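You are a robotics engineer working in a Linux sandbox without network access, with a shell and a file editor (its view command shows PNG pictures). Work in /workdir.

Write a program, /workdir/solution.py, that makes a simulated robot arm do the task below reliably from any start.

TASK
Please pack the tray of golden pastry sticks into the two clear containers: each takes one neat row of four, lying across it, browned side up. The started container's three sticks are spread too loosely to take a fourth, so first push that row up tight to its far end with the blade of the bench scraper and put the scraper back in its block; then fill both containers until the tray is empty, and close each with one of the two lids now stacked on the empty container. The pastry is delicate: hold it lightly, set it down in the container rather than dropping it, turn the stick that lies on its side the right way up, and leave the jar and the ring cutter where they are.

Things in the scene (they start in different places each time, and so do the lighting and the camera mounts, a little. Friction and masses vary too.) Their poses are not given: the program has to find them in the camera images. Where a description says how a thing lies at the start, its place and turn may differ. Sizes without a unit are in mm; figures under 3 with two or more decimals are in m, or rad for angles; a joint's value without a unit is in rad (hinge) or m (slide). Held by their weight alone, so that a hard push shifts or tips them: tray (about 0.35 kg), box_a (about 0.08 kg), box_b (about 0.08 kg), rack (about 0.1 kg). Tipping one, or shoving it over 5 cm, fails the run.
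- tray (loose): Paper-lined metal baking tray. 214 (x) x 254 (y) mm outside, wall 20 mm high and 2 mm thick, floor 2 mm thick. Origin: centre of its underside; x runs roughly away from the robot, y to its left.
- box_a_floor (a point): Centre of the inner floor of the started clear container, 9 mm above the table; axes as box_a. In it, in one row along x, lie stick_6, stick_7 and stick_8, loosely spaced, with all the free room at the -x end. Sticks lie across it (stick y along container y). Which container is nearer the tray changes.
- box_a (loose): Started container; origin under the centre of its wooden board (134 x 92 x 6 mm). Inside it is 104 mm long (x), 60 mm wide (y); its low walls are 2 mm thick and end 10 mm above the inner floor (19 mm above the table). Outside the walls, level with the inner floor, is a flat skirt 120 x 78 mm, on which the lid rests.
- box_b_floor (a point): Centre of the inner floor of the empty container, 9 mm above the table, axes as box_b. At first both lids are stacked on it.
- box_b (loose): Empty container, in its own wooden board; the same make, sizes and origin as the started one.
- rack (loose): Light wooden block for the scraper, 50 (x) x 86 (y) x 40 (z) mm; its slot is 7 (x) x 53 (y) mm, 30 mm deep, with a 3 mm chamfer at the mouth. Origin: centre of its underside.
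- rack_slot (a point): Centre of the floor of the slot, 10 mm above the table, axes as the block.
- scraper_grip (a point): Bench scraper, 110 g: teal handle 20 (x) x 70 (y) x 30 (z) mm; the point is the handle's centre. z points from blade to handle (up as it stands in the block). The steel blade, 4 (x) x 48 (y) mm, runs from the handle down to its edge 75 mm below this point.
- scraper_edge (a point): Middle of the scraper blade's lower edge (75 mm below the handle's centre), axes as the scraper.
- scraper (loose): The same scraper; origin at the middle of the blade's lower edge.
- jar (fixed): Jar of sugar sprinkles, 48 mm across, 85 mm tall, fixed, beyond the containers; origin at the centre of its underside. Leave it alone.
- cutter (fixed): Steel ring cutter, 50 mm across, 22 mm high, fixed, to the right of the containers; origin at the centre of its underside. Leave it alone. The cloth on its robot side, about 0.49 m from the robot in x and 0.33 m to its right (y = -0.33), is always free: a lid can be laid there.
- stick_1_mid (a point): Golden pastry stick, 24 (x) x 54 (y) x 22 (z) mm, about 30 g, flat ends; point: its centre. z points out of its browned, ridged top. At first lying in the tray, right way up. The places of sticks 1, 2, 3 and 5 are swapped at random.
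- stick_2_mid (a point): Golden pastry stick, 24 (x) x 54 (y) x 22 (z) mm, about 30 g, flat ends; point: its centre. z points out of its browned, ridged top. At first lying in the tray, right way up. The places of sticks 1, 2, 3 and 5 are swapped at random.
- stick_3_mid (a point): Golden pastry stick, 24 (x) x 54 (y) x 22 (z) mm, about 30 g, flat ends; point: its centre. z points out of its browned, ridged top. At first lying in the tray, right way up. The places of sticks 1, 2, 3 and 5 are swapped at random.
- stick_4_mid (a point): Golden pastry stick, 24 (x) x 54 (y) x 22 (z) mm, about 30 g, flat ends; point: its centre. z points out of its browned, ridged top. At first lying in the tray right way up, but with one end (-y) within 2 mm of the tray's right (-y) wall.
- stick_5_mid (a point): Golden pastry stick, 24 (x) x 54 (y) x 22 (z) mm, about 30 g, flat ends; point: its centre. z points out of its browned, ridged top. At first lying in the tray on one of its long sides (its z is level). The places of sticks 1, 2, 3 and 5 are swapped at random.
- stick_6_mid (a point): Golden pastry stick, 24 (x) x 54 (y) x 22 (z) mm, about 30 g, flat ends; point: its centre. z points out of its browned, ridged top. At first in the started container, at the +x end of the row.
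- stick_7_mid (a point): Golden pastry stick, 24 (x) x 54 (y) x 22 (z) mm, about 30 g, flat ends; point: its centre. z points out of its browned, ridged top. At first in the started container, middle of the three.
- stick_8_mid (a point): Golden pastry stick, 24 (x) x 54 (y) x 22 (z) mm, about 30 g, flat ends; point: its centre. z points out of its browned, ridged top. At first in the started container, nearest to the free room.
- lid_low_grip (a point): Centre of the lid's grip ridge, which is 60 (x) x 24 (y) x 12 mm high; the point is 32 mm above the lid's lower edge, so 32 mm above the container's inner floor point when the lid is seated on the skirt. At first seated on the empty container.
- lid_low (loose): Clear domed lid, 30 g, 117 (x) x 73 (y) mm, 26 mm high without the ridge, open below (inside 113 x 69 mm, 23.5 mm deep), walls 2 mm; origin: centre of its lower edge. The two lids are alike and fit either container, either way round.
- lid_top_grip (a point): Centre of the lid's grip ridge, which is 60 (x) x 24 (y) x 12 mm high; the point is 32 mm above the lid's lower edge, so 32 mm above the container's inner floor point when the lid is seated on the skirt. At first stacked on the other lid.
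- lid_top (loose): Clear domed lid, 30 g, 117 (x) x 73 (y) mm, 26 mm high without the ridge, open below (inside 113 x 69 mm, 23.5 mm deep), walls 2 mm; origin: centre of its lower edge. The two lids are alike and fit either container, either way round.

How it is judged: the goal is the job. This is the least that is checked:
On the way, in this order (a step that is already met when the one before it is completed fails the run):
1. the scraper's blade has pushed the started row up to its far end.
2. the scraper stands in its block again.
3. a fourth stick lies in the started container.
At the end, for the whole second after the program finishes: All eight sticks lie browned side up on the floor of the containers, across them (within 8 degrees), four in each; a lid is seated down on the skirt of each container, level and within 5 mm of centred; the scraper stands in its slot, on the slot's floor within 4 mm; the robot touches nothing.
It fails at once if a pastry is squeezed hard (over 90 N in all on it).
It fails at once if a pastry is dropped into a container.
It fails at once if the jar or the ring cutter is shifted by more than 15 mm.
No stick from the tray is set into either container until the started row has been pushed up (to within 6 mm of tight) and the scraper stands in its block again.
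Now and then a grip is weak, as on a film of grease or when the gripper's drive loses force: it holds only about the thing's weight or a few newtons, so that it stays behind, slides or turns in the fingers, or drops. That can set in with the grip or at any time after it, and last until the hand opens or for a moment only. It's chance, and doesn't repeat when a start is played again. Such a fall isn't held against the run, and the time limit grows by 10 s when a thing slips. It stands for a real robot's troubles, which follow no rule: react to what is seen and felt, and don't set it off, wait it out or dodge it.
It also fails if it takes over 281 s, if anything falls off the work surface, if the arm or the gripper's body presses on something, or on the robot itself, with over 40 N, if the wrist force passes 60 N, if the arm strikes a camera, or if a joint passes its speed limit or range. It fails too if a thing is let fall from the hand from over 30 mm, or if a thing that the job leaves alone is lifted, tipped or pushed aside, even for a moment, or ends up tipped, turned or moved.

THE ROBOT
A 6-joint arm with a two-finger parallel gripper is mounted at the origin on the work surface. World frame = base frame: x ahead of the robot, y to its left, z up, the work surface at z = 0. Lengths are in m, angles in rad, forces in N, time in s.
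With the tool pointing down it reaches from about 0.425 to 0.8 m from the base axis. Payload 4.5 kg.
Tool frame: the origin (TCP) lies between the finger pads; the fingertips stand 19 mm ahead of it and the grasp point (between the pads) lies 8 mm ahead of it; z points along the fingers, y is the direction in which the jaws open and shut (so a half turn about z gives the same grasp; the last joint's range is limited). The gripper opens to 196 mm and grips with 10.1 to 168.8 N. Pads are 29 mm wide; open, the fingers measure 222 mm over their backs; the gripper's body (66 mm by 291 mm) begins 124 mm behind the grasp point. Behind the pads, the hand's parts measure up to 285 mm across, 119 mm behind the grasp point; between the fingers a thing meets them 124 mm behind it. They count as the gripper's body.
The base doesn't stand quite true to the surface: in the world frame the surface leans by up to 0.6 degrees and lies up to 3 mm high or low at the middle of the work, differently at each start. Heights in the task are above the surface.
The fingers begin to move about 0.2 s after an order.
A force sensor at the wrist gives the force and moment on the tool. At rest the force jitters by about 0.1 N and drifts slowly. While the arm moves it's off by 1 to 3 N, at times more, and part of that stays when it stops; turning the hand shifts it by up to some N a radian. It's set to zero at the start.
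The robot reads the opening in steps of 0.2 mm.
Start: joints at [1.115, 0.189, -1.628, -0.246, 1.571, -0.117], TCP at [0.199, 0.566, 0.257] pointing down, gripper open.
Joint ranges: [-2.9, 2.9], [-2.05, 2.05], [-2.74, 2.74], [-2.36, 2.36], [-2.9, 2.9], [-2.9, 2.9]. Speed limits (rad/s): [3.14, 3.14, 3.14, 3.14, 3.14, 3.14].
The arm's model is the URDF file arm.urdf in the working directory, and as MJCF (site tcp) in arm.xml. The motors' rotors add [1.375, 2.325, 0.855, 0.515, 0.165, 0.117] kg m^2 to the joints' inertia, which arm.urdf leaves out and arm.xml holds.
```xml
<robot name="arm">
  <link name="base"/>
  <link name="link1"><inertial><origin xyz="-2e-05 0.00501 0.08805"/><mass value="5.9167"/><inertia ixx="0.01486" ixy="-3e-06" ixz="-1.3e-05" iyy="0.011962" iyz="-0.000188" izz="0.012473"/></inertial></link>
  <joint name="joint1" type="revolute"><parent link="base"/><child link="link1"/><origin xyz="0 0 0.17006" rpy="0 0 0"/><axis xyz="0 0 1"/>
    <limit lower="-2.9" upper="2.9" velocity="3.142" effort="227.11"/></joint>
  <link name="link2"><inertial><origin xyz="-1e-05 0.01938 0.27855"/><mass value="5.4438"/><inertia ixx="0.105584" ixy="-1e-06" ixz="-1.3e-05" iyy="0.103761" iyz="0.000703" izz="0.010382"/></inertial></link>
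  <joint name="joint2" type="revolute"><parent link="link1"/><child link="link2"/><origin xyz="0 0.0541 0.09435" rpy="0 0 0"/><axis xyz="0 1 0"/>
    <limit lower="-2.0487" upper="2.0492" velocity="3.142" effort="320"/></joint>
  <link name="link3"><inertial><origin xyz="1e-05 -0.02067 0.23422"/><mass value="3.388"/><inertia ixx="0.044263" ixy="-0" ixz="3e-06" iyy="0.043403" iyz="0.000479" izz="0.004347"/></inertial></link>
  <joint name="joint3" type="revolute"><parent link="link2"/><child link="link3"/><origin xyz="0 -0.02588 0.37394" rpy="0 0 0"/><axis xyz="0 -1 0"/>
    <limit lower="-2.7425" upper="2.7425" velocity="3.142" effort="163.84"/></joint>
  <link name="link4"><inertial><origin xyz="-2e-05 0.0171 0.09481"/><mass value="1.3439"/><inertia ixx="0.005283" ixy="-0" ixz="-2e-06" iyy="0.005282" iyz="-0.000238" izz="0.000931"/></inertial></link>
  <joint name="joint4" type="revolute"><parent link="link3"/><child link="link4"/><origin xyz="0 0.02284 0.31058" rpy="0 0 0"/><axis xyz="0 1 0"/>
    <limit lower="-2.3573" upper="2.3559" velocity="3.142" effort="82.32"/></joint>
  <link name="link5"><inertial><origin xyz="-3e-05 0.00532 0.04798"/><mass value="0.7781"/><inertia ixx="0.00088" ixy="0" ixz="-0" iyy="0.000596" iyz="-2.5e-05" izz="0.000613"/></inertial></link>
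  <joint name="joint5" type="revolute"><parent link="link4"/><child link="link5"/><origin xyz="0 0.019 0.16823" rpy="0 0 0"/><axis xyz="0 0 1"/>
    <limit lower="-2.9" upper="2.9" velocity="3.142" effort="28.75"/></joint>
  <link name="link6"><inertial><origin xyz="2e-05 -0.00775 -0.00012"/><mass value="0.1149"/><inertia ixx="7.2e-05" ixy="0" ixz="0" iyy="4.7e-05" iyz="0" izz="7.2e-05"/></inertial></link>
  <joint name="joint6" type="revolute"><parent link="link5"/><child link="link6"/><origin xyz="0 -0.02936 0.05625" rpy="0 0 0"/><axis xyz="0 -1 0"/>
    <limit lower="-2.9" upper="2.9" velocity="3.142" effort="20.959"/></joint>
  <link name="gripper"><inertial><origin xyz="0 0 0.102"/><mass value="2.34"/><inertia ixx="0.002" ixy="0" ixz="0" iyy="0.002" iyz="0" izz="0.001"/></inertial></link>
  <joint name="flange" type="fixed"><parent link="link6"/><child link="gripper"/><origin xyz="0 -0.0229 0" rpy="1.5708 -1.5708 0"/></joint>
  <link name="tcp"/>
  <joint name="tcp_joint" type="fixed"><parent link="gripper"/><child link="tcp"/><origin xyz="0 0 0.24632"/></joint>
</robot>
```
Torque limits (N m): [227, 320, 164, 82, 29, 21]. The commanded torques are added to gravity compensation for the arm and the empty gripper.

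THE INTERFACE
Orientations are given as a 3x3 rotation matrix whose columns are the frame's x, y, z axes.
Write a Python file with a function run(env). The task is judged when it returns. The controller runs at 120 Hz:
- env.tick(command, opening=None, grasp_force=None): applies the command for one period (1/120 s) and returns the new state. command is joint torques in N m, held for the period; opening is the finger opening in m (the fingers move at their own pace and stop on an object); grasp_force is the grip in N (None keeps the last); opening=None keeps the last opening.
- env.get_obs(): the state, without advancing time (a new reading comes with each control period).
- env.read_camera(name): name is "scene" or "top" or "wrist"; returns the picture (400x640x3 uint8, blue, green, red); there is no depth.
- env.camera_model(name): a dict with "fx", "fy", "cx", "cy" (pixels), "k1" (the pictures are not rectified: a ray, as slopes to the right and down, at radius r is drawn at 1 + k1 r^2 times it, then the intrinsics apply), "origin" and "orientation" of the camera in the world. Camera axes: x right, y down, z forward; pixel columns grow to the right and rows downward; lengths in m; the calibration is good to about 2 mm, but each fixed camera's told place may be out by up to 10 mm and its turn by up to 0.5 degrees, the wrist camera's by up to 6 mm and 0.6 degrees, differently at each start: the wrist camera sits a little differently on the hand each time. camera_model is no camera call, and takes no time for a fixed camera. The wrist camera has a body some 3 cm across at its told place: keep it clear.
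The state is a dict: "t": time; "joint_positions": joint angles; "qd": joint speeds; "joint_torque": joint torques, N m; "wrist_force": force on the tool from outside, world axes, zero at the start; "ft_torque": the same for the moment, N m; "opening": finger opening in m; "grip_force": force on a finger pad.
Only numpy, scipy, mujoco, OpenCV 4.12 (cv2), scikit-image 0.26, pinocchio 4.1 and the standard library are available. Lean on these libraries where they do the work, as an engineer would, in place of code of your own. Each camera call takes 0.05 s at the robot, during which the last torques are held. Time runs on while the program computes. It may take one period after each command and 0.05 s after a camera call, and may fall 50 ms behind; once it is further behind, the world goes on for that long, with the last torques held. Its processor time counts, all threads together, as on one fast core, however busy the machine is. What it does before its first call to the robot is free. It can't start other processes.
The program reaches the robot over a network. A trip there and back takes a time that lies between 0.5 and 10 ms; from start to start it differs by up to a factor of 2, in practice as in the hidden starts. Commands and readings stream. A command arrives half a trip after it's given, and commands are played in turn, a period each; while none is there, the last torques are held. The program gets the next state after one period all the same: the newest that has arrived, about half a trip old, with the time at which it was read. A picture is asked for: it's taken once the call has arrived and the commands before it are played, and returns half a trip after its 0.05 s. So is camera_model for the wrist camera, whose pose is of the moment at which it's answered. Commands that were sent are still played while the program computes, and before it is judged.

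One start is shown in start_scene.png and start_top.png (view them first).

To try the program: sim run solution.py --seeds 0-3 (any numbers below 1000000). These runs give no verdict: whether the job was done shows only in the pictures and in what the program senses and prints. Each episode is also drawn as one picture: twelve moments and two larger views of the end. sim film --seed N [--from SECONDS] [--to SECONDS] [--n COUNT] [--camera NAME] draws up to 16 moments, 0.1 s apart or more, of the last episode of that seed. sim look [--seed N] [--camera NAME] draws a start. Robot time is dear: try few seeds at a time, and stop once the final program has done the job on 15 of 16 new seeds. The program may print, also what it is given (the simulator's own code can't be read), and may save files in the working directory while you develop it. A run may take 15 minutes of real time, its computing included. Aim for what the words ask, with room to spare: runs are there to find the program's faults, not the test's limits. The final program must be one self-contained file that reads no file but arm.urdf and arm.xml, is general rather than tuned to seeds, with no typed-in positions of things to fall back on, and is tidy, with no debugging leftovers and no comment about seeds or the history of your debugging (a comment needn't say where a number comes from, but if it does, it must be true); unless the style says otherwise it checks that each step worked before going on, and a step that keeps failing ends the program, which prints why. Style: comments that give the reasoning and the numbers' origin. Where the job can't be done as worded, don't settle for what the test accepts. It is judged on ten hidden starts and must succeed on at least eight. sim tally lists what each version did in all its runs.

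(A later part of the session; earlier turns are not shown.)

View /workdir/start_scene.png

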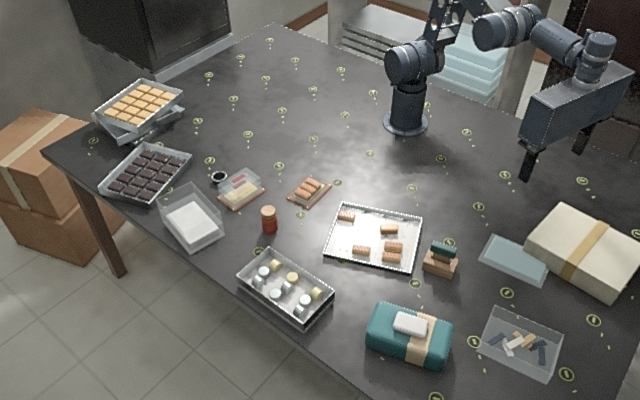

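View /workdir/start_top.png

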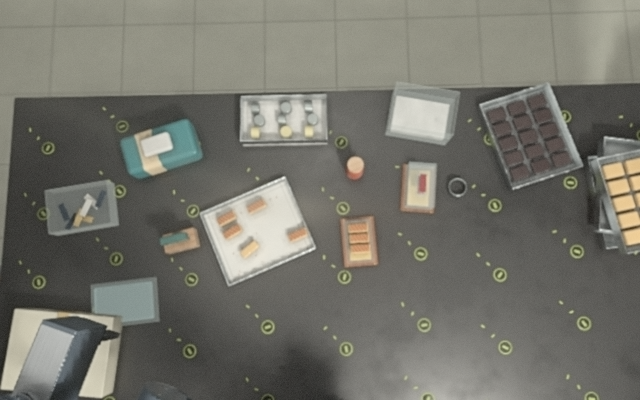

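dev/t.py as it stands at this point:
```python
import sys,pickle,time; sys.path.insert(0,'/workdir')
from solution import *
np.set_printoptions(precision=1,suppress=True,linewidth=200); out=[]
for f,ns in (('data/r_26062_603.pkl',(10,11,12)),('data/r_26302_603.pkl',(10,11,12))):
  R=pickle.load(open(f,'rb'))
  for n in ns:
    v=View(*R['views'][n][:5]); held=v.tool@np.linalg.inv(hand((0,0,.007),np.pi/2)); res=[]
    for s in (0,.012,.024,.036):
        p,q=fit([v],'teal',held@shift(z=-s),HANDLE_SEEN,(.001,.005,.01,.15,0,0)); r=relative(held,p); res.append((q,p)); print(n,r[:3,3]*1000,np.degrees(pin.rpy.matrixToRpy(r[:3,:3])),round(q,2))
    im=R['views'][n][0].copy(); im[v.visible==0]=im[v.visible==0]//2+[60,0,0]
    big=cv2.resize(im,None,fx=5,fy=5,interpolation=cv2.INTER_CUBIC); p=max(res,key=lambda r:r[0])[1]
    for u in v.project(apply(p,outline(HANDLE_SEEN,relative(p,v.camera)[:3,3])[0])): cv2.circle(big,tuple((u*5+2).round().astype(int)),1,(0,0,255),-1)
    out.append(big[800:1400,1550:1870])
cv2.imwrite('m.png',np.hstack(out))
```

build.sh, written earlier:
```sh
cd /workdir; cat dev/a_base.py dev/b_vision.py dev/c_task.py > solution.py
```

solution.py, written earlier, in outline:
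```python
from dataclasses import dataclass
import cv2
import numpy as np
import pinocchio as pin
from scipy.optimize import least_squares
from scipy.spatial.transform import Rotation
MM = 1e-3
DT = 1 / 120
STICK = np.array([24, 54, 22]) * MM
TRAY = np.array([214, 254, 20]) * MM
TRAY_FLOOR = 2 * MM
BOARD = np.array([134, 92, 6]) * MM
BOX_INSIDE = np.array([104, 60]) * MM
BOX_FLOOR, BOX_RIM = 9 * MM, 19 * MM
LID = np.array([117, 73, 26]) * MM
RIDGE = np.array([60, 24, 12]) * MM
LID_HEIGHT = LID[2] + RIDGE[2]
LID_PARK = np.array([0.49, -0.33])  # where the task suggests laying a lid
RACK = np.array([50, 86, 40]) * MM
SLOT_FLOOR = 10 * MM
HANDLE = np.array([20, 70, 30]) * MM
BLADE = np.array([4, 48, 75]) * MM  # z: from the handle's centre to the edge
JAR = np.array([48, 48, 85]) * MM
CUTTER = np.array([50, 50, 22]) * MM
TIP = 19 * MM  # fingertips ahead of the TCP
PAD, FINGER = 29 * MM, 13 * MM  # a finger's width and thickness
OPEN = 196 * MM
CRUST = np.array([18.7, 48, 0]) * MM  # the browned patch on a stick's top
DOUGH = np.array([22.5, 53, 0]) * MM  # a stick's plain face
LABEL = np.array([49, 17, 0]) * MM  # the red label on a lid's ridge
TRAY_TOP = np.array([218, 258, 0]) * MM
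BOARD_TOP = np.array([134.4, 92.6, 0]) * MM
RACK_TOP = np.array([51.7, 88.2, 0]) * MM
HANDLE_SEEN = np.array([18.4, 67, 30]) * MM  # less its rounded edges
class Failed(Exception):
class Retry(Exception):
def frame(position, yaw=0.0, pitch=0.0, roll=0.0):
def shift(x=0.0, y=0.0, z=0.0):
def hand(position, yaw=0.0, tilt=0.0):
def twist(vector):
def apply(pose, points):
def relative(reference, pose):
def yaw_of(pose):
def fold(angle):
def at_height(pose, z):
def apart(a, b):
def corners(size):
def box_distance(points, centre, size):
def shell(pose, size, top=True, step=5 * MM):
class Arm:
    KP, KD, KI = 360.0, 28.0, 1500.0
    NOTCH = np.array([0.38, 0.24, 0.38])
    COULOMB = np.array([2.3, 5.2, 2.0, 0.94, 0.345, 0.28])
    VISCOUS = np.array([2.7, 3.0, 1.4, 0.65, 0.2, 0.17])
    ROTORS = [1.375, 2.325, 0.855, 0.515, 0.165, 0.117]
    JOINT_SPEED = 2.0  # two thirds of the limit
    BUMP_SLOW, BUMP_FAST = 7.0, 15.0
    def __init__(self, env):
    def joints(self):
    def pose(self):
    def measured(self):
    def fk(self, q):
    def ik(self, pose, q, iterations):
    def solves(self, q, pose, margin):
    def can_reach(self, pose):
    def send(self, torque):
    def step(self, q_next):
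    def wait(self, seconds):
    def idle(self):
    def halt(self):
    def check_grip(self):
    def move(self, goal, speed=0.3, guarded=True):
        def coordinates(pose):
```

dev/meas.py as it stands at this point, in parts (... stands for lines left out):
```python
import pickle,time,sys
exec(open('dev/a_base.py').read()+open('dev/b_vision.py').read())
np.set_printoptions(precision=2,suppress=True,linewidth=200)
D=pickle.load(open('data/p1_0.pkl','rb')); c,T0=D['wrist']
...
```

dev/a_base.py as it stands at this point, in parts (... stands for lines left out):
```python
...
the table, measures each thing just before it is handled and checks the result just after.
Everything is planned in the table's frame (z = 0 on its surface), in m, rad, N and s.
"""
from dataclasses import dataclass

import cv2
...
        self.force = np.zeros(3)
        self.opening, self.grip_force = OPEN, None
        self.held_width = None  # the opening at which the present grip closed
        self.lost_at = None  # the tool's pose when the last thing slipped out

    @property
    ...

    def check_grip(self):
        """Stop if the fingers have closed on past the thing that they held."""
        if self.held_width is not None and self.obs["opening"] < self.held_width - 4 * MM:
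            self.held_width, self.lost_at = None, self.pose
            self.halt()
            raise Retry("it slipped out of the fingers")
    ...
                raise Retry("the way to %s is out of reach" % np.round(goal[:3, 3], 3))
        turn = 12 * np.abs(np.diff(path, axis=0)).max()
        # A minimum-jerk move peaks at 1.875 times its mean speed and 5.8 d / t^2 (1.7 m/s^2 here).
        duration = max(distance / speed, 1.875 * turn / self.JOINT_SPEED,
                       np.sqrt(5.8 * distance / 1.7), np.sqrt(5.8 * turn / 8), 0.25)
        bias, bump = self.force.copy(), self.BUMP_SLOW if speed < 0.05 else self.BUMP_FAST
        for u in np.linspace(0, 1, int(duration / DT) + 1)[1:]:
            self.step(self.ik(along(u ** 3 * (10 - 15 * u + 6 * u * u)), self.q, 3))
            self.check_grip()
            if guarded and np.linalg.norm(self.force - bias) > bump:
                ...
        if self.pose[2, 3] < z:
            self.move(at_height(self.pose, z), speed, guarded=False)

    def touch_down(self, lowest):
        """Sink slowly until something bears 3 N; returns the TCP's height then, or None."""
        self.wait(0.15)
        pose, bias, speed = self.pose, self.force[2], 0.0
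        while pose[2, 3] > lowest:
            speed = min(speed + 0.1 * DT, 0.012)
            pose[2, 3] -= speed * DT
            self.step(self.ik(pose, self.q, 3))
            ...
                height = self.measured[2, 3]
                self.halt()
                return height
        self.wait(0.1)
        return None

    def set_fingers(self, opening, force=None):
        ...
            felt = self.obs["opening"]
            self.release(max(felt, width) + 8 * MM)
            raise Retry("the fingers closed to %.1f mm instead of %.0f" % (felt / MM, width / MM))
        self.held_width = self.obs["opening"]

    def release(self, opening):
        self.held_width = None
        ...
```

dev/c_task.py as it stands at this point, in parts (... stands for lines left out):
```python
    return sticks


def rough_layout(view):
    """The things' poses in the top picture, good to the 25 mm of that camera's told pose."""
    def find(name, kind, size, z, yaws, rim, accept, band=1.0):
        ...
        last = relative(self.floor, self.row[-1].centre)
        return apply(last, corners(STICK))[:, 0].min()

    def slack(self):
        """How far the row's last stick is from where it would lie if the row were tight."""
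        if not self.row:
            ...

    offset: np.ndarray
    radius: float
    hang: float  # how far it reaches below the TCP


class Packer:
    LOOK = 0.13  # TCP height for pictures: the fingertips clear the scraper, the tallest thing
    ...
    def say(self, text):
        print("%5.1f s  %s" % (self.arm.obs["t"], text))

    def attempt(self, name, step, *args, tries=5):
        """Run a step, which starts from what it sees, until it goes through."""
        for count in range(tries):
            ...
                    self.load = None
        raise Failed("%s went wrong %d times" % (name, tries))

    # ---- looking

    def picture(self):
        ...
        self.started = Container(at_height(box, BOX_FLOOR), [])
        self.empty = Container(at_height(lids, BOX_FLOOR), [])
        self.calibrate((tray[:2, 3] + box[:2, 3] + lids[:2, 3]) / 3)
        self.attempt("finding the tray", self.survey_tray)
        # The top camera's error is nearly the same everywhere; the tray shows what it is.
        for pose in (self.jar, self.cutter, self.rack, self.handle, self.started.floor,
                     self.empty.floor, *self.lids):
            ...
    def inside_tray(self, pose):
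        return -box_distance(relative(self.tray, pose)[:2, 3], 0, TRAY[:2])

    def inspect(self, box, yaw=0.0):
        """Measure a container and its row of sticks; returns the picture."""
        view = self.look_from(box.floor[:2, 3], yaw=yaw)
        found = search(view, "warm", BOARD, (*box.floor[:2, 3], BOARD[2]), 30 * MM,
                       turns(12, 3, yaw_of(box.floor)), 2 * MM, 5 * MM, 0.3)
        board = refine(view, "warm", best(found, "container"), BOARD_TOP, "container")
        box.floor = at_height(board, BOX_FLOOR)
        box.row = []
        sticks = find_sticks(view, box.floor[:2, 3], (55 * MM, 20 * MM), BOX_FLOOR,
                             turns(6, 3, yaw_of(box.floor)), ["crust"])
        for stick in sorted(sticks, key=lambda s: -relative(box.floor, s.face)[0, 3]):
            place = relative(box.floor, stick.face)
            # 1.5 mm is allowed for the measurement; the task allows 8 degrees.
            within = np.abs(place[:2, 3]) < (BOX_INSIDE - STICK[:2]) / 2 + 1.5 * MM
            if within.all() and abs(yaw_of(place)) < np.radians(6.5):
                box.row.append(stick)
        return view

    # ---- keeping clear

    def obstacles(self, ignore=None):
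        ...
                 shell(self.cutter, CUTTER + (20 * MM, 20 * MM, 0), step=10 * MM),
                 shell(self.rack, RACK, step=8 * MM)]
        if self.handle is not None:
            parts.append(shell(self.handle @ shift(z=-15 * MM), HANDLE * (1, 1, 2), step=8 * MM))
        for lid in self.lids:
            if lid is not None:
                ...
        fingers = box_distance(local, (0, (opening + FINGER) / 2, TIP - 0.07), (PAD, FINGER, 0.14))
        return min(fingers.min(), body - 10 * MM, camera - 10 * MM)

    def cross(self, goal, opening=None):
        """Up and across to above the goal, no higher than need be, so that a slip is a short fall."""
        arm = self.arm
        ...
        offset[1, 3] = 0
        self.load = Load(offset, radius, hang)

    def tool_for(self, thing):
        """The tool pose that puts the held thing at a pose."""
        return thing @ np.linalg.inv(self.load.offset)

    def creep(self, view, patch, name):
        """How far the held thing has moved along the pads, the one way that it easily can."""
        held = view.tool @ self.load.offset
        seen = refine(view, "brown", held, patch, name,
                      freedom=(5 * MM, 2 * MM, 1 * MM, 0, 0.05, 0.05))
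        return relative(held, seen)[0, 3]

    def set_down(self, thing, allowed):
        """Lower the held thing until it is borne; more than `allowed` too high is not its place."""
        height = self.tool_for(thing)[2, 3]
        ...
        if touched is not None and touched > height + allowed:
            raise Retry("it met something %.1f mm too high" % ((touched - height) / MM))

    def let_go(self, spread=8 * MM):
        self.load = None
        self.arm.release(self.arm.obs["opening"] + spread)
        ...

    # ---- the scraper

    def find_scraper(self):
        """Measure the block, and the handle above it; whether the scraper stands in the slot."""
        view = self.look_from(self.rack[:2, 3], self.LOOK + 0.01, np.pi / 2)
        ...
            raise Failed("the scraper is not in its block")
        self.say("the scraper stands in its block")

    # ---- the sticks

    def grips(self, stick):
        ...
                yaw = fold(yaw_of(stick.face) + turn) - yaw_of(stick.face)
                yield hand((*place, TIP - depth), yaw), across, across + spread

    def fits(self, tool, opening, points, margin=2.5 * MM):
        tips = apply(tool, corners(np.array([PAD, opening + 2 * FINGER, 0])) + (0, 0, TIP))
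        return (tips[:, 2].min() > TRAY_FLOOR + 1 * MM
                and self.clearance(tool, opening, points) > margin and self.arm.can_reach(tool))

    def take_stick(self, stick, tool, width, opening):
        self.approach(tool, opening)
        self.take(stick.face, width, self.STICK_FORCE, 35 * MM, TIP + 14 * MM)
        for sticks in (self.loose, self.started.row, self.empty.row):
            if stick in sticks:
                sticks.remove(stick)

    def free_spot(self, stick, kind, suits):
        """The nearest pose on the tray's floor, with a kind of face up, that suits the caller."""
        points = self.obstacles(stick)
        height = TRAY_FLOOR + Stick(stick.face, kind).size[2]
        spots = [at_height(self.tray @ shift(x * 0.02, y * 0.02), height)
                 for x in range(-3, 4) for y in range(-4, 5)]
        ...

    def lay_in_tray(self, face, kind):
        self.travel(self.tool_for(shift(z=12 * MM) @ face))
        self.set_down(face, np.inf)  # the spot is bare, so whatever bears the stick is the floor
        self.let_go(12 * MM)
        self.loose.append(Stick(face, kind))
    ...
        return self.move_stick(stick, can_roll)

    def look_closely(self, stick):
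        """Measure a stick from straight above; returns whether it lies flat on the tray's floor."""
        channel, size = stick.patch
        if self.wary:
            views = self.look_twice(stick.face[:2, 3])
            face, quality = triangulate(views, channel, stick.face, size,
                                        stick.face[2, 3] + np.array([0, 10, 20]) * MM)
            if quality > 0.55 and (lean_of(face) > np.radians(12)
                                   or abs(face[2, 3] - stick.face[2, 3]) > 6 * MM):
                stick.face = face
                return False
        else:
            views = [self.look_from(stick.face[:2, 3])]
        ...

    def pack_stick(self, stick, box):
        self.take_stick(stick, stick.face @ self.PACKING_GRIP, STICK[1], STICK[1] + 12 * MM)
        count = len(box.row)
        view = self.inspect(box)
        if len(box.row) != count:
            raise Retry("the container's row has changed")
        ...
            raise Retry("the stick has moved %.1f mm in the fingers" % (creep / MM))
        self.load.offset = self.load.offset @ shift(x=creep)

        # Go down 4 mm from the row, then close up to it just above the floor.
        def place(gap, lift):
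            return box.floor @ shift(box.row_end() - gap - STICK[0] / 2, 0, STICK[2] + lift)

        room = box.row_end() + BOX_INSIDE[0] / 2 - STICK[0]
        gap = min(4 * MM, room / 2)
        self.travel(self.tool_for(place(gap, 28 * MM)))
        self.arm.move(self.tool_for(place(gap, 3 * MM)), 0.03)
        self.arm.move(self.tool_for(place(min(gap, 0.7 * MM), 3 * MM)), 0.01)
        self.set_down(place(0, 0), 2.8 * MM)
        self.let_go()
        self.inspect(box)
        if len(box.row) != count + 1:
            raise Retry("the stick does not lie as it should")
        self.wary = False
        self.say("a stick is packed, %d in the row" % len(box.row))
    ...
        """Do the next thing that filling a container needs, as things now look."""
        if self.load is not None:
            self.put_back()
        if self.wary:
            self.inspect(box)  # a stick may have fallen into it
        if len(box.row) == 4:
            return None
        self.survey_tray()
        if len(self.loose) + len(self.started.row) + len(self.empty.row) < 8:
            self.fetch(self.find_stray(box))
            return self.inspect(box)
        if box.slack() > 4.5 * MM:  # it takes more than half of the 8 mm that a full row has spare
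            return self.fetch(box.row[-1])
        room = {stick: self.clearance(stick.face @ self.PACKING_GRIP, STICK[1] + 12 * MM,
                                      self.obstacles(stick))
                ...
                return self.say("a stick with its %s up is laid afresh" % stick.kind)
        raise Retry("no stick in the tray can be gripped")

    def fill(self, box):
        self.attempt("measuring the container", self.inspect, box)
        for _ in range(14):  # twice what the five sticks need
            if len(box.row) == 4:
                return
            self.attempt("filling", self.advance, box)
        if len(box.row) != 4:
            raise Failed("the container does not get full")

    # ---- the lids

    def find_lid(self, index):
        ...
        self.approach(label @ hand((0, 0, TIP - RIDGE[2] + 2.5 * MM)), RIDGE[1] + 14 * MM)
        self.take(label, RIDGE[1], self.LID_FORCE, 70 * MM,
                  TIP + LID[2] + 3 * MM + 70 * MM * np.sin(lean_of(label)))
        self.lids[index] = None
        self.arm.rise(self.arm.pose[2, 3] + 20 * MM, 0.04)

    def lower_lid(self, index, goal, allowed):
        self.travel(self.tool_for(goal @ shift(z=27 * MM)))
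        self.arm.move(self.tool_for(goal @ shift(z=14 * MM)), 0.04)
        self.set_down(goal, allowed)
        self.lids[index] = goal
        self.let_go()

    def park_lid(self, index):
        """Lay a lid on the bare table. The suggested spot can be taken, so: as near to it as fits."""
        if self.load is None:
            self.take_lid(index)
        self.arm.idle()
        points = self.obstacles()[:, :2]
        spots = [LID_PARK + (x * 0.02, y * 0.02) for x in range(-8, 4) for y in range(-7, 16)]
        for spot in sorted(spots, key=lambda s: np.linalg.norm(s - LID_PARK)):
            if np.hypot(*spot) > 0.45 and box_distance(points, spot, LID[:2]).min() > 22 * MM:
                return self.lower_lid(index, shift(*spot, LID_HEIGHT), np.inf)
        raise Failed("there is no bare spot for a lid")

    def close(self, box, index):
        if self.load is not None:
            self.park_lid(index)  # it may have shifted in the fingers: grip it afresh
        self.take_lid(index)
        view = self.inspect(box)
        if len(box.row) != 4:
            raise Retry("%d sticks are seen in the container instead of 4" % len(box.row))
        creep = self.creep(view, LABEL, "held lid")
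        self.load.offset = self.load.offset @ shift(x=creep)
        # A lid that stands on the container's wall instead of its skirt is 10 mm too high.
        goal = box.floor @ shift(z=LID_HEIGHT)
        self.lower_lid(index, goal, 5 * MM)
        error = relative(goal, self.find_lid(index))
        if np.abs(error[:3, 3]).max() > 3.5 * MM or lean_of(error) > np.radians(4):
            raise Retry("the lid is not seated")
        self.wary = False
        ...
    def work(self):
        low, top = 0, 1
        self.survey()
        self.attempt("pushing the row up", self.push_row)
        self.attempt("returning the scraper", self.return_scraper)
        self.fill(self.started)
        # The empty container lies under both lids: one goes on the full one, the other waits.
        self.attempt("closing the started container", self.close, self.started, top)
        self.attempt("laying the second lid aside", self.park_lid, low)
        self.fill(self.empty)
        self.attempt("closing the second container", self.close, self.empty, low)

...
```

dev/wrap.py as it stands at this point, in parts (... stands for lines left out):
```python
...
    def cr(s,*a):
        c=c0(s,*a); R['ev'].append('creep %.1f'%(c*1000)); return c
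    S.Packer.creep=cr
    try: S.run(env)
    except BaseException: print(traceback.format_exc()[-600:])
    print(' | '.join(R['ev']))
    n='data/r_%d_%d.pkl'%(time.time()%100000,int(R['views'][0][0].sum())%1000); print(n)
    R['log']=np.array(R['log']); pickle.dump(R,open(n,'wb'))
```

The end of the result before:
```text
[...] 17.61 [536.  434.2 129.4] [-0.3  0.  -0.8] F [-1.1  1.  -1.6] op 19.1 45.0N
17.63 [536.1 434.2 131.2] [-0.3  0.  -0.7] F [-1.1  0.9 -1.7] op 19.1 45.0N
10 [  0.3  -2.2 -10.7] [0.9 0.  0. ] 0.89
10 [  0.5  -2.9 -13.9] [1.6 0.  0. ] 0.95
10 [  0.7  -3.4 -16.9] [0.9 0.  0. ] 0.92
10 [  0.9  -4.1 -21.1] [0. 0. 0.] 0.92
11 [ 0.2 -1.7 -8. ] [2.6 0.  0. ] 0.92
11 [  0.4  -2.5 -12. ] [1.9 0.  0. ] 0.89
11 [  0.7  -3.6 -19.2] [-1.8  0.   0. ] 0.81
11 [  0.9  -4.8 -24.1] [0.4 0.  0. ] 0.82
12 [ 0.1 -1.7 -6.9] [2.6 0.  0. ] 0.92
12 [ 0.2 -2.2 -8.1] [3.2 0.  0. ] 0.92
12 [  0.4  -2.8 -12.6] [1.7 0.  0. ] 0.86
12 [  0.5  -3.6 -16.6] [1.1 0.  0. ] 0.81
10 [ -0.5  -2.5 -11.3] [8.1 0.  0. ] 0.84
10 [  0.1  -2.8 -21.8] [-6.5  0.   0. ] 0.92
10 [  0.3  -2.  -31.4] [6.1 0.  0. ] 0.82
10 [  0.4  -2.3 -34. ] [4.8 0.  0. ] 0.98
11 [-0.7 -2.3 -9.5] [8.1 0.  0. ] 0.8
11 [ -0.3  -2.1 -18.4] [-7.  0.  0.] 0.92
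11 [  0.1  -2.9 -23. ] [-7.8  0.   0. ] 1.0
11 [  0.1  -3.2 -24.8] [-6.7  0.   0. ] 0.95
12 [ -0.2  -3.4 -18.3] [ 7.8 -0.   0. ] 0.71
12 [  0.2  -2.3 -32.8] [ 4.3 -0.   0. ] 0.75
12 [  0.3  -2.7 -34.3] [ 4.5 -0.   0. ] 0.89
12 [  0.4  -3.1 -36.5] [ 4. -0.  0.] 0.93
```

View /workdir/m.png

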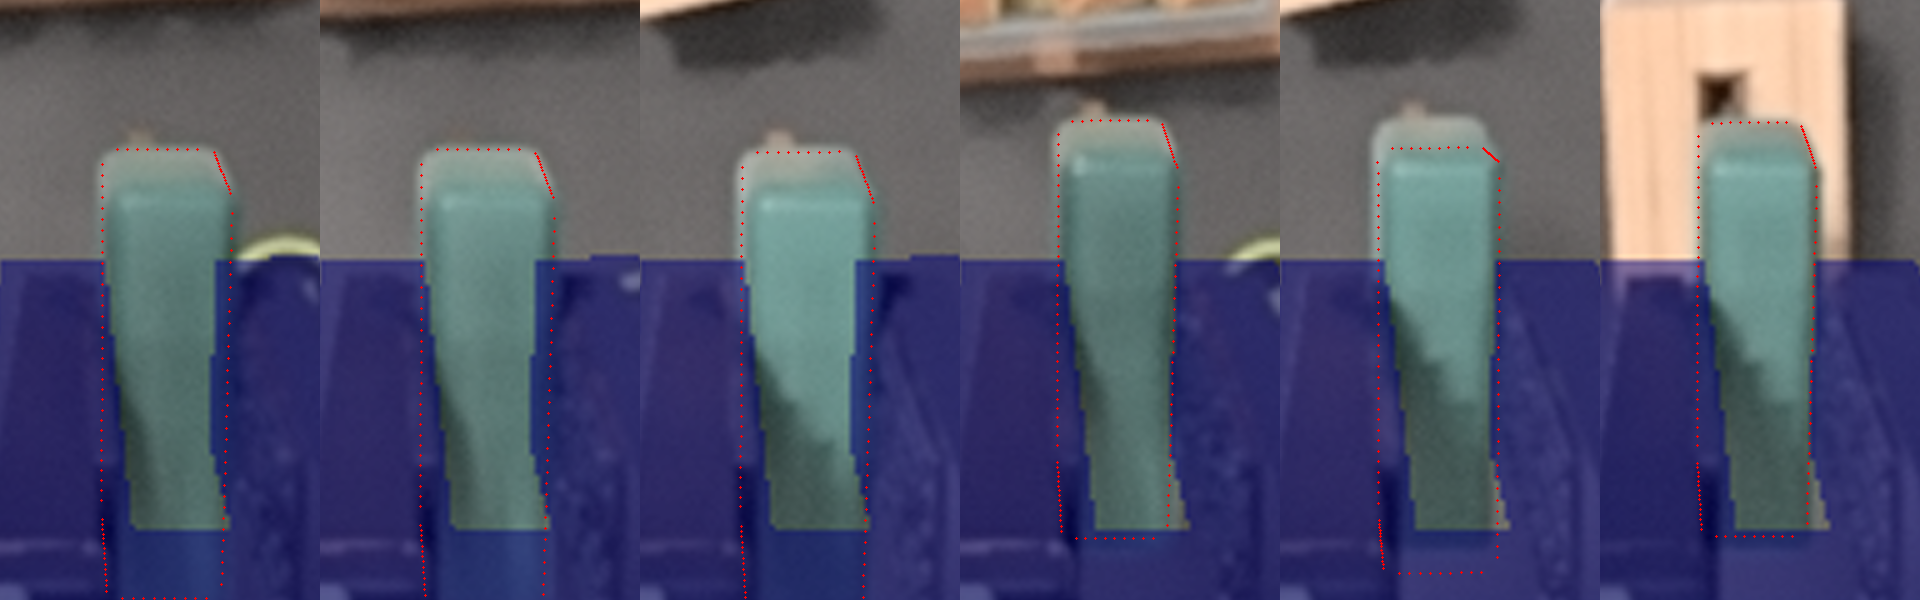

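```bash
cd /workdir; cat > dev/t.py <<'EOF'
import sys,pickle,time; sys.path.insert(0,'/workdir')
from solution import *
np.set_printoptions(precision=0,suppress=True,linewidth=250); out=[]
for f,ns in (('data/r_26062_603.pkl',(10,11,12)),('data/r_26302_603.pkl',(10,11,12))):
  R=pickle.load(open(f,'rb'))
  for n in ns:
    v=View(*R['views'][n][:5]); held=v.tool@np.linalg.inv(hand((0,0,.007),np.pi/2))
    s=np.arange(-20,60,2)*MM
    P=np.array([[(x,.0335,.015-k) for x in (-.004,-.002,0,.002,.004)] for k in s])
    pr=v.sample(v.teal,v.project(apply(held,P))).mean(1); br=v.sample(v.bright,v.project(apply(held,P))).mean(1)
    print(n,pr[::2], 'fall at',s[5+np.argmax(pr[:-10]-pr[10:])]*1000,'\n  ',br[::2])
EOF
python3 dev/t.py
```

```text
10 [35. 36. 37. 38. 39. 39. 36. 31. 26. 22. 19. 16. 13.  8.  4.  0. -1. -1. -1. -1.] fall at 12.0 
   [117. 119. 122. 126. 133. 132. 131. 133. 138. 141. 143. 147. 147. 134. 115. 106. 103. 100.  99. 100.]
11 [38. 38. 39. 40. 41. 41. 38. 34. 29. 26. 23. 20. 16. 11.  5.  1. -1. -1. -1. -0.] fall at 32.0 
   [128. 130. 133. 138. 143. 142. 141. 141. 147. 149. 150. 153. 153. 139. 115. 103. 101. 102. 102. 102.]
12 [46. 46. 46. 45. 45. 43. 39. 31. 23. 17. 13.  9.  6.  2. -1. -4. -4. -4. -3. -2.] fall at 10.0 
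   [143. 144. 145. 151. 154. 146. 142. 143. 150. 154. 156. 160. 161. 150. 131. 121. 115. 108. 104. 103.]
10 [31. 32. 33. 34. 35. 35. 36. 36. 37. 38. 38. 36. 32. 27. 22. 17. 14. 10.  7.  3.] fall at 36.00000000000001 
   [104. 106. 108. 112. 116. 120. 122. 125. 128. 135. 137. 133. 134. 138. 144. 148. 150. 153. 154. 145.]
11 [38. 40. 41. 42. 44. 45. 45. 45. 45. 45. 43. 40. 35. 28. 21. 16. 11.  8.  5.  2.] fall at 32.0 
   [124. 127. 130. 135. 138. 143. 145. 145. 149. 156. 152. 143. 140. 144. 150. 155. 158. 161. 161. 153.]
12 [35. 37. 40. 41. 43. 44. 45. 45. 45. 45. 44. 42. 38. 32. 26. 20. 15.  9.  2. -5.] fall at 48.0 
   [127. 128. 130. 136. 140. 144. 146. 147. 151. 157. 152. 143. 139. 139. 143. 147. 149. 151. 155. 161.]
```

```bash
cd /workdir; python3 - <<'EOF'
def sub(s,a,b):
    assert s.count(a)==1,(s.count(a),a); return s.replace(a,b)
def between(s,a,b,new):
    i=s.index(a); j=s.index(b,i); return s[:i]+new+s[j:]
a=open('dev/a_base.py').read()
a=sub(a,'''        self.lost_at = None  #''','''        self.faltered = False  # whether the present grip's force has sagged at some time
        self.lost_at = None  #''')
a=sub(a,'''        if self.held_width is not None and self.obs["opening"] < self.held_width - 4 * MM:
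''','''        if self.held_width is None:
            return
        self.faltered |= self.obs["grip_force"] < 0.6 * self.grip_force
        if self.obs["opening"] < self.held_width - 4 * MM:
''')
a=sub(a,'''        self.held_width = self.obs["opening"]
''','''        self.held_width, self.faltered = self.obs["opening"], False
''')
a=sub(a,'''        duration = max(distance / speed, 1.875 * turn / self.JOINT_SPEED,
                       np.sqrt(5.8 * distance / 1.7), np.sqrt(5.8 * turn / 8), 0.25)
''','''        duration = max(distance / speed, 1.875 * turn / self.JOINT_SPEED,
                       np.sqrt(5.8 * distance / 1.7), np.sqrt(5.8 * turn / 8), 0.25)
        if self.held_width is not None:  # vertical acceleration adds to what the grip must bear
            duration = max(duration, np.sqrt(5.8 * abs(span[2]) / 0.7))
''')
a=sub(a,'''    def touch_down(self, lowest):
        """Sink slowly until something bears 3 N; returns the TCP's height then, or None."""
''','''    def touch_down(self, lowest):
        """Sink slowly until something bears 3 N, at most to `lowest`; returns the TCP's height."""
''')
a=sub(a,'''        self.wait(0.1)
        return None''','''        self.wait(0.1)
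        return lowest''')
a=sub(a,"speed + 0.1 * DT, 0.012","speed + 0.1 * DT, 0.015")
open('dev/a_base.py','w').write(a)

c=open('dev/c_task.py').read()
c=sub(c,'''    def slack(self):''','''    def neat(self):
        """Whether the row lies across the container; the task allows 8 degrees."""
        return all(abs(yaw_of(relative(self.floor, s.face))) < np.radians(6) for s in self.row)

    def full(self):
        return len(self.row) == 4 and self.neat()

    def slack(self):''')
c=between(c,"    def inspect(","        found = search(view, \"warm\", BOARD",'''    def inspect(self, box):
        """Measure a container, and the sticks that lie browned side up within its walls."""
        view = self.look_from(box.floor[:2, 3], opening=OPEN)
''')
c=sub(c,'''turns(6, 3, yaw_of(box.floor)), ["crust"])''','''turns(15, 5, yaw_of(box.floor)), ["crust"])''')
c=between(c,"            place = relative(box.floor, stick.face)","    # ---- keeping clear",'''            place = relative(box.floor, stick.face)
            # 1 mm is allowed for the measurement; no stick fits between the walls at 21 degrees.
            within = np.abs(place[:2, 3]) < (BOX_INSIDE - STICK[:2]) / 2 + 1 * MM
            if within.all() and abs(yaw_of(place)) < np.radians(21):
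                box.row.append(stick)

''')
c=sub(c,'''self.handle @ shift(z=-15 * MM), HANDLE * (1, 1, 2), step=8 * MM))''','''self.handle, HANDLE, step=8 * MM))
            parts.append(shell(self.handle @ shift(z=-BLADE[2] / 2), BLADE, step=8 * MM))''')
c=sub(c,'''    def cross(self''','''    def fits(self, tool, opening, points, margin=2.5 * MM):
        """Whether the hand can be at a pose, clear of the points and of the floor."""
        tips = apply(tool, corners(np.array([PAD, opening + 2 * FINGER, 0])) + (0, 0, TIP))
        return (tips[:, 2].min() > TRAY_FLOOR + 1 * MM
                and self.clearance(tool, opening, points) > margin and self.arm.can_reach(tool))

    def bare_spots(self, size, near):
        """Places on the table that a thing of this size fits with 22 mm to spare, nearest first."""
        points = self.obstacles()[:, :2]
        # Further out than this stand other things, which are not mapped.
        spots = [np.array([x, y]) for x in np.arange(0.33, 0.64, 0.02)
                 for y in np.arange(-0.47, 0.34, 0.02) if 0.45 < np.hypot(x, y) < 0.72]
        return (spot for spot in sorted(spots, key=lambda s: np.linalg.norm(s - near))
                if box_distance(points, spot, size).min() > 22 * MM)

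    def cross(self''')
i=c.rindex("    def fits(self"); j=c.index("    def take_stick"); c=c[:i]+c[j:]
c=sub(c,'''    def tool_for(self''','''    def lift(self, height):
        """Raise what was gripped; if the grip is felt to give way, put it back and let go."""
        start = self.arm.pose[2, 3]
        self.arm.rise(start + height, 0.045)
        if self.arm.faltered:
            self.arm.touch_down(start)
            self.let_go()
            raise Retry("the grip is weak")

    def tool_for(self''')
c=between(c,"    def set_down(","    def let_go(",'''    def lower(self, thing):
        """Lower the held thing towards a pose until it is borne; returns how far short it stops."""
        height = self.tool_for(thing)[2, 3]
        return self.arm.touch_down(height - 3 * MM) - height

    def set_down(self, thing, allowed):
        short = self.lower(thing)
        if short > allowed:
            raise Retry("it met something %.1f mm too high" % (short / MM))

''')
c=between(c,"    def find_scraper(","    # ---- the sticks",'''    def scraper_stands(self):
        """Measure the block, and the handle above it; whether the scraper stands in the slot."""
        view = self.look_from(self.rack[:2, 3], yaw=np.pi / 2)
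        found = search(view, "block", RACK, (*self.rack[:2, 3], RACK[2]), 50 * MM,
                       turns(21, 3, yaw_of(self.rack)), least=0.2)
        top = refine(view, "warm", best(found, "block"), RACK_TOP, "block")
        self.rack = at_height(top, RACK[2] / 2)
        standing = at_height(self.rack, SLOT_FLOOR + BLADE[2])
        # Leaning in the slot moves the handle by up to 9 mm. At another height it would not fit.
        for pose, _ in search(view, "handle", HANDLE_SEEN, standing[:3, 3] + (0, 0, 0.01), 12 * MM,
                              turns(6, 3, yaw_of(standing)))[:1]:
            handle, quality = fit([view], "teal", at_height(pose, standing[2, 3]), HANDLE_SEEN)
            if quality > 0.6:
                self.handle = handle
                return True
        return False

    def handle_depth(self):
        """How far down the fingers the upright handle's top seems to be; compare two of these.

        The camera sees the top's outer end at 13 degrees, so 1 mm of sliding is a quarter pixel.
        """
        view = self.picture()
        depths = np.arange(-40, 70) * MM
        edge = [[(HANDLE_SEEN[1] / 2, y * MM, depth) for y in range(-4, 5, 2)] for depth in depths]
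        teal = view.sample(view.teal, view.project(apply(view.tool, np.array(edge)))).mean(1)
        return depths[np.flatnonzero(teal >= 0.8 * teal.max())[-1]] if teal.max() > 0 else 0.0

    def follow_slide(self):
        """Allow for how far the scraper has slid down in the fingers since it was gripped."""
        depth = self.handle_depth()
        if depth - self.load.depth > 5 * MM:  # less is within the error, and left to touch
            self.say("the scraper has slid %.0f mm" % ((depth - self.load.depth) / MM))
            self.load.offset = shift(z=depth - self.load.depth) @ self.load.offset
            self.load.depth = depth

    def take_scraper(self):
        # The scraper can lean in its slot. Closing above the slot stands it up without dragging
        # the block. The fingertips go 8 mm past the handle, so that a slide does not end the grip.
        along = relative(self.rack, self.handle)[1, 3]
        handle = at_height(self.rack @ shift(y=along), SLOT_FLOOR + BLADE[2])
        reach = HANDLE[2] + 8 * MM
        tool = handle @ hand((0, 0, HANDLE[2] / 2 + TIP - reach), np.pi / 2)
        self.travel(shift(z=reach + 15 * MM) @ tool, HANDLE[0] + 26 * MM)
        self.arm.move(tool, 0.045)
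        # It is carried high enough to pass even when it has slid to the fingertips.
        self.take(handle @ shift(z=-BLADE[2]), HANDLE[0], self.SCRAPER_FORCE, 40 * MM,
                  TIP + BLADE[2] + HANDLE[2] / 2 - 5 * MM)
        self.load.depth = self.handle_depth()
        self.lift(25 * MM)  # the blade is still in the slot
        self.handle = None

    def push_row(self):
        """Put the blade down in the free room and move it to where the tight row begins."""
        box = self.started
        self.take_scraper()
        entry = box.floor @ shift(x=(box.row_end() - BOX_INSIDE[0] / 2) / 2)
        self.cross(self.tool_for(entry))
        self.follow_slide()
        self.arm.move(self.tool_for(entry @ shift(z=30 * MM)), 0.1)
        self.arm.move(self.tool_for(entry @ shift(z=12 * MM)), 0.04)
        self.set_down(entry, 9 * MM)
        height = self.arm.pose[2, 3] + 2 * MM
        self.arm.rise(height, 0.02)
        # The container slides at a force too small to feel, so the push is by distance.
        end = BOX_INSIDE[0] / 2 - 3 * STICK[0] - BLADE[0] / 2 + 0.5 * MM
        for x in (end, end - 4 * MM):
            self.arm.move(at_height(self.tool_for(box.floor @ shift(x=x)), height), 0.015)
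            self.arm.wait(0.1)
        self.arm.rise(height + 25 * MM, 0.06)

    def insert_scraper(self):
        """Feel for the slot, in the direction in which the blade can swing between the pads."""
        slot = at_height(self.rack, SLOT_FLOOR)
        self.cross(self.tool_for(slot @ shift(z=45 * MM)))
        if self.load.depth is not None:
            self.follow_slide()
        swing = self.tool_for(slot)[:2, 0] / np.linalg.norm(self.tool_for(slot)[:2, 0])
        for aside in (0, 6, -6, 12, -12):  # the chamfer catches a blade that is 4 mm out
            aim = shift(*swing * aside * MM) @ slot
            self.arm.move(self.tool_for(aim @ shift(z=42 * MM)), 0.06)
            if self.lower(aim) < 18 * MM:  # the block's top would stop it 30 mm short
                self.handle = at_height(self.rack, SLOT_FLOOR + BLADE[2])
                return self.let_go(20 * MM)
            self.arm.rise(self.tool_for(aim @ shift(z=42 * MM))[2, 3], 0.04)
        raise Retry("the blade does not find the slot")

    def find_fallen_scraper(self):
        """The pose of the handle, wherever the scraper lies."""
        places = [pose for pose in (self.handle, self.arm.lost_at, self.rack) if pose is not None]
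        self.handle = None
        for place in places:
            view = self.look_from(place[:2, 3], self.OVERVIEW, opening=OPEN)
            for pose, _ in search(view, "handle", HANDLE + (6 * MM, 0, 0), (*place[:2, 3], 0.03),
                                  (0.14, 0.2), turns(90, 7.5), 2 * MM, 8 * MM)[:1]:
                self.handle = locate_scraper(self.look_twice(pose[:2, 3]), pose)
                return
        raise Retry("the fallen scraper is not to be seen")

    def pick_up_scraper(self):
        """Grip a fallen scraper by the handle's ends, slanted so that it can be stood upright.

        If no such grip works where it lies, it is first laid flat on a bare spot.
        """
        self.find_fallen_scraper()
        handle, self.handle = self.handle, None
        points, opening = self.obstacles(), HANDLE[1] + 20 * MM
        standing = at_height(self.rack, SLOT_FLOOR + BLADE[2])

        def grips(handle, slants):
            """Grips, in the handle's frame, leaning by some degrees from its top towards its +x."""
            for slant, turn, depth in itertools.product(slants, (0, np.pi), (8 * MM, -1 * MM, -5 * MM)):
                grip = hand((0, 0, 0), 0, np.radians(slant)) @ frame((0, 0, depth - TIP), turn)
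                if self.fits(handle @ grip, opening, points):
                    yield grip

        def upright_ways(handle):
            for grip in grips(handle, (0, 20, 45, 35, 55)):
                for goal in (standing, standing @ frame((0, 0, 0), np.pi)):
                    if self.fits(goal @ grip, opening, points):
                        yield grip, goal

        def take(grip):
            self.approach(handle @ grip, opening)
            self.take(handle @ shift(z=-BLADE[2]), HANDLE[1], self.SCRAPER_FORCE, 0.09,
                      TIP + BLADE[2] + 10 * MM)
            self.lift(20 * MM)

        for grip, goal in upright_ways(handle):
            take(grip)
            self.load.offset = relative(standing, goal) @ self.load.offset if False else \\
                self.load.offset @ relative(goal, standing)
            return True
        for spot in itertools.islice(self.bare_spots((0.11, 0.11), handle[:2, 3]), 0, 60, 5):
            for yaw in np.arange(-6, 6) * np.pi / 6:
                # Lying flat, with the middle of its length on the spot.
                flat = frame((*spot, HANDLE[0] / 2), yaw, -np.pi / 2) @ shift(z=30 * MM)
                if next(upright_ways(flat), None) is None:
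                    continue
                for grip in grips(handle, (90, 70, 110, 50)):
                    if self.fits(flat @ grip, opening, points):
                        take(grip)
                        self.travel(self.tool_for(shift(z=20 * MM) @ flat @ shift(z=-BLADE[2])))
                        self.lower(flat @ shift(z=-BLADE[2]))
                        self.let_go(16 * MM)
                        self.handle = flat
                        return False
        raise Retry("the fallen scraper cannot be gripped")

    def stow_scraper(self):
        """Get the scraper into its block, from the hand or from wherever it has fallen."""
        for _ in range(4):
            if self.load is not None:
                self.insert_scraper()
            if self.scraper_stands():
                return
            while not self.pick_up_scraper():
                pass
        raise Retry("the scraper does not stay in its block")

    def measure_started_row(self):
        self.inspect(self.started)
        if len(self.started.row) != 3:
            raise Retry("%d sticks are seen in it instead of 3" % len(self.started.row))

    def tighten_row(self):
        for _ in range(5):
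            self.attempt("measuring the started row", self.measure_started_row)
            if self.started.slack() < 2.5 * MM:
                return self.say("the row is %.1f mm from tight, the scraper stands in its block"
                                % (self.started.slack() / MM))
            try:
                self.push_row()
            except Retry as trouble:
                self.note("pushing the row up", trouble)
                self.back_off()
            self.attempt("stowing the scraper", self.stow_scraper)
        raise Failed("the started row stays loose")

''')
c=c.replace('''relative(standing, goal) @ self.load.offset if False else \\
                ''','')
c=between(c,"    def attempt(","    # ---- looking",'''    def note(self, name, trouble):
        self.say("%s: %s" % (name, trouble))
        self.wary = True
        if self.arm.held_width is None:
            self.load = None

    def back_off(self):
        """Up, away from whatever the hand or its load has met."""
        try:
            self.arm.rise(self.arm.pose[2, 3] + 15 * MM, 0.05)
        except Retry as trouble:
            self.note("backing off", trouble)

    def attempt(self, name, step, *args, tries=5):
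        """Run a step, which starts from what it sees, until it goes through."""
        for _ in range(tries):
            try:
                return step(*args)
            except Retry as trouble:
                self.note(name, trouble)
                self.back_off()
        raise Failed("%s went wrong %d times" % (name, tries))

''')
c=sub(c,'''    hang: float  # how far it reaches below the TCP
''','''    hang: float  # how far it reaches below the TCP
    depth: float = None  # for the upright scraper: where its handle was last seen
''')
c=sub(c,'''        self.attempt("finding the tray", self.survey_tray)
''','''        self.attempt("finding the tray", self.survey_tray)
''')
c=sub(c,'''        self.take(stick.face, width, self.STICK_FORCE, 35 * MM, TIP + 14 * MM)
''','''        self.take(stick.face, width, self.STICK_FORCE, 35 * MM, TIP + 14 * MM)
        self.lift(12 * MM)
''')
c=sub(c,'''        self.set_down(face, np.inf)  # the spot is bare, so whatever bears the stick is the floor''','''        self.lower(face)  # the spot is bare, so whatever bears the stick is the floor''')
c=between(c,"            if quality > 0.55 and (lean_of(face)","                stick.face = face\n",'''            # A plain face has no border of its own, so that it is measured half as well.
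            off = max(lean_of(face) / np.radians(6), abs((face - stick.face)[2, 3]) / (3 * MM))
            if quality > 0.55 and off > (1 if stick.kind == "crust" else 2):
''')
c=sub(c,"returns whether it lies flat on the tray's floor.","returns whether it lies flat on its floor.")
c=between(c,"        count = len(box.row)\n        view","        # Go down 4 mm","\n")
c=sub(c,'''        self.travel(self.tool_for(place(gap, 28 * MM)))
''','''        self.cross(self.tool_for(place(gap, 0)))
        creep = self.creep(CRUST, "held stick")
        if abs(creep) > 2.5 * MM:
            raise Retry("the stick has moved %.1f mm in the fingers" % (creep / MM))
        self.load.offset = self.load.offset @ shift(x=creep)
        self.arm.move(self.tool_for(place(gap, 28 * MM)), 0.1)
''')
c=sub(c,'''        self.let_go()
        self.inspect(box)
''','''        self.let_go()
        count = len(box.row)
        self.inspect(box)
''')
c=sub(c,'''    def creep(self, view, patch, name):''','''    def creep(self, patch, name):''')
c=sub(c,'''        held = view.tool @ self.load.offset
        seen = refine(view, "brown", held, patch''','''        view = self.picture()
        held = view.tool @ self.load.offset
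        seen = refine(view, "brown", held, patch''')
c=between(c,"        if self.wary:\n            self.inspect(box)","        self.survey_tray()\n        if len(self.loose) +",'''        if self.wary:  # a stick may have fallen into the container, or onto its wall
            self.inspect(box)
            if box.row and not self.look_closely(box.row[-1]):
                return self.fetch(box.row[-1])
        if box.full():
            return None
''')
c=sub(c,'''        if box.slack() > 4.5 * MM:  # it takes more than half of the 8 mm that a full row has spare
''','''        if not box.neat() or box.slack() > 4.5 * MM:  # of the 8 mm that a full row has spare
''')
c=between(c,"    def fill(","    # ---- the lids",'''    def fill(self, box):
        for _ in range(14):  # twice what the five sticks need
            self.attempt("filling", self.advance, box)
            if box.full():
                return
        raise Failed("the container does not get full")

''')
c=sub(c,'''        self.lids[index] = None
        self.arm.rise(self.arm.pose[2, 3] + 20 * MM, 0.04)
''','''        self.lift(15 * MM)
        self.lids[index] = None
''')
c=between(c,"    def lower_lid(","        error = relative(goal, self.find_lid",'''    def lower_lid(self, index, goal, allowed):
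        self.arm.move(self.tool_for(goal @ shift(z=27 * MM)), 0.1)
        self.arm.move(self.tool_for(goal @ shift(z=14 * MM)), 0.04)
        self.set_down(goal, allowed)
        self.lids[index] = goal
        self.let_go()

    def park_lid(self, index):
        """Lay a lid on the bare table. The suggested spot can be taken, so: as near as fits."""
        if self.load is None:
            self.take_lid(index)
        self.arm.idle()
        spot = next(self.bare_spots(LID[:2], LID_PARK), None)
        if spot is None:
            raise Failed("there is no bare spot for a lid")
        goal = shift(*spot, LID_HEIGHT)
        self.cross(self.tool_for(goal))
        self.lower_lid(index, goal, np.inf)

    def close(self, box, index):
        if self.wary:  # the lid may have shifted in the fingers, or be in the way: start afresh
            if self.load is not None or apart(self.find_lid(index), box.floor) < 0.1:
                self.park_lid(index)
            self.inspect(box)
            if not box.full():
                self.fill(box)
        self.take_lid(index)
        goal = box.floor @ shift(z=LID_HEIGHT)
        self.cross(self.tool_for(goal))
        self.load.offset = self.load.offset @ shift(x=self.creep(LABEL, "held lid"))
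        # A lid that stands on the container's wall instead of its skirt is 10 mm too high.
        self.lower_lid(index, goal, 5 * MM)
''')
c=between(c,'''        self.attempt("pushing the row up"''',"        self.fill(self.started)",'''        self.attempt("finding the scraper", self.stow_scraper)
        self.tighten_row()
''')
c=sub(c,'''        self.fill(self.empty)''','''        self.attempt("measuring the empty container", self.inspect, self.empty)
        self.fill(self.empty)''')
c=sub(c,'''def rough_layout(''','''def locate_scraper(views, rough):
    """Pose of a fallen scraper's handle, with the side that is more upwards as its +x."""
    def rolled(pose, angle):
        return pose @ frame((0, 0, 0), 0, angle)

    def blade_contrast(pose):
        """Steel can look darker or brighter than what it lies on, so any edge counts."""
        blade = BLADE * (0, 1, 1) - (0, 0, HANDLE[2] / 2 + 6 * MM)
        centre, total = pose @ shift(z=blade[2] / 2 - BLADE[2]), 0.0
        inner, outer = (apply(centre, outline(blade + (0, d, d), np.ones(3))[0]) for d in (-3 * MM, 3 * MM))
        return total

    raise Retry("not yet")


def rough_layout(''')
open('dev/c_task.py','w').write(c)
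a=open('dev/a_base.py').read()
a=sub(a,"from dataclasses","import itertools\nfrom dataclasses"); open('dev/a_base.py','w').write(a)
w=open('dev/wrap.py').read()
w=sub(w,"    try: S.run",'''    d0=S.Packer.handle_depth
    def hd(s):
        c=d0(s); R['ev'].append('depth %.0f'%(c*1000)); return c
    S.Packer.handle_depth=hd
    try: S.run''')
w=sub(w,"    print(' | '","""    L=np.array(R['log']); h=L[:,-1]>0; weak=h&(L[:,2]<8)
    if weak.any(): print('WEAK at',[round(t,2) for t in L[1:,0][weak[1:]!=weak[:-1]]],'min',L[weak,2].min())
    print(' | '""")
open('dev/wrap.py','w').write(w)
EOF
sh dev/build.sh; time sim run dev/wrap.py --seeds 0
```

```text
seed 0: ran (163.74 s, 2.62 s of it while the program computed)
  peaks (forces smoothed over 0.04 s; joint_speed as a share of its limit): {'wrist_N': 9.92, 'joint_speed': 0.63}
  printed:
     11.6 s  calibrated to 0.38 mm
     25.7 s  the scraper has slid 9 mm
     43.1 s  the row is 0.1 mm from tight, the scraper stands in its block
     55.1 s  a stick is packed, 4 in the row
     58.8 s  closing the started container: the hand bumped into something
     73.5 s  closing the started container: the lid is not seated
     95.4 s  a lid is seated, 0.2 mm off centre
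    117.4 s  a stick is packed, 1 in the row
    121.9 s  filling: it slipped out of the fingers
    128.4 s  filling: the fingers closed to 63.2 mm instead of 54
    134.7 s  filling: the fingers closed to 62.8 mm instead of 54
    150.7 s  a stick is packed, 2 in the row
    157.4 s  filling: it slipped out of the fingers
    159.5 s  filling: the container is not to be seen
    160.3 s  filling: the container is not to be seen
    161.1 s  filling: the container is not to be seen
    161.8 s  filling: the container is not to be seen
    162.2 s  stopped: filling went wrong 5 times
    WEAK at [np.float64(121.58), np.float64(121.72), np.float64(157.2), np.float64(157.24)] min 0.0
    21.5 grip 19.7 45.0N | depth -13 | depth -4 | 28.3 touch -3.0 | depth -9 | 38.5 touch -3.0 | 48.0 grip 54.0 12.0N | creep 0.1 | 52.8 touch 0.02 | 66.9 grip 23.9 20.0N | creep -0.1 | 70.5 touch -0.26 | 79.4 grip 24.2 19.9N | 82.8 touch 2.41 | 89.0 grip 23.7 20.0N | creep 0.2 | 92.5 touch 1.11 | 99.6 grip 23.9 20.0N | 103.8 touch -1.87 | 110.2 grip 54.0 12.0N | creep 0.2 | 115.0 touch -0.01 | 121.5 grip 54.0 12.0N | 143.5 grip 54.0 12.0N | creep -0.0 | 148.3 touch -0.04 | 154.9 grip 55.9 12.0N | creep -1.5
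    data/r_26623_603.pkl
seed 0 drawn, picture: /workdir/pics/film_8_0.png
1 run

real	1m53.374s
user	0m0.025s
sys	0m0.000s
```

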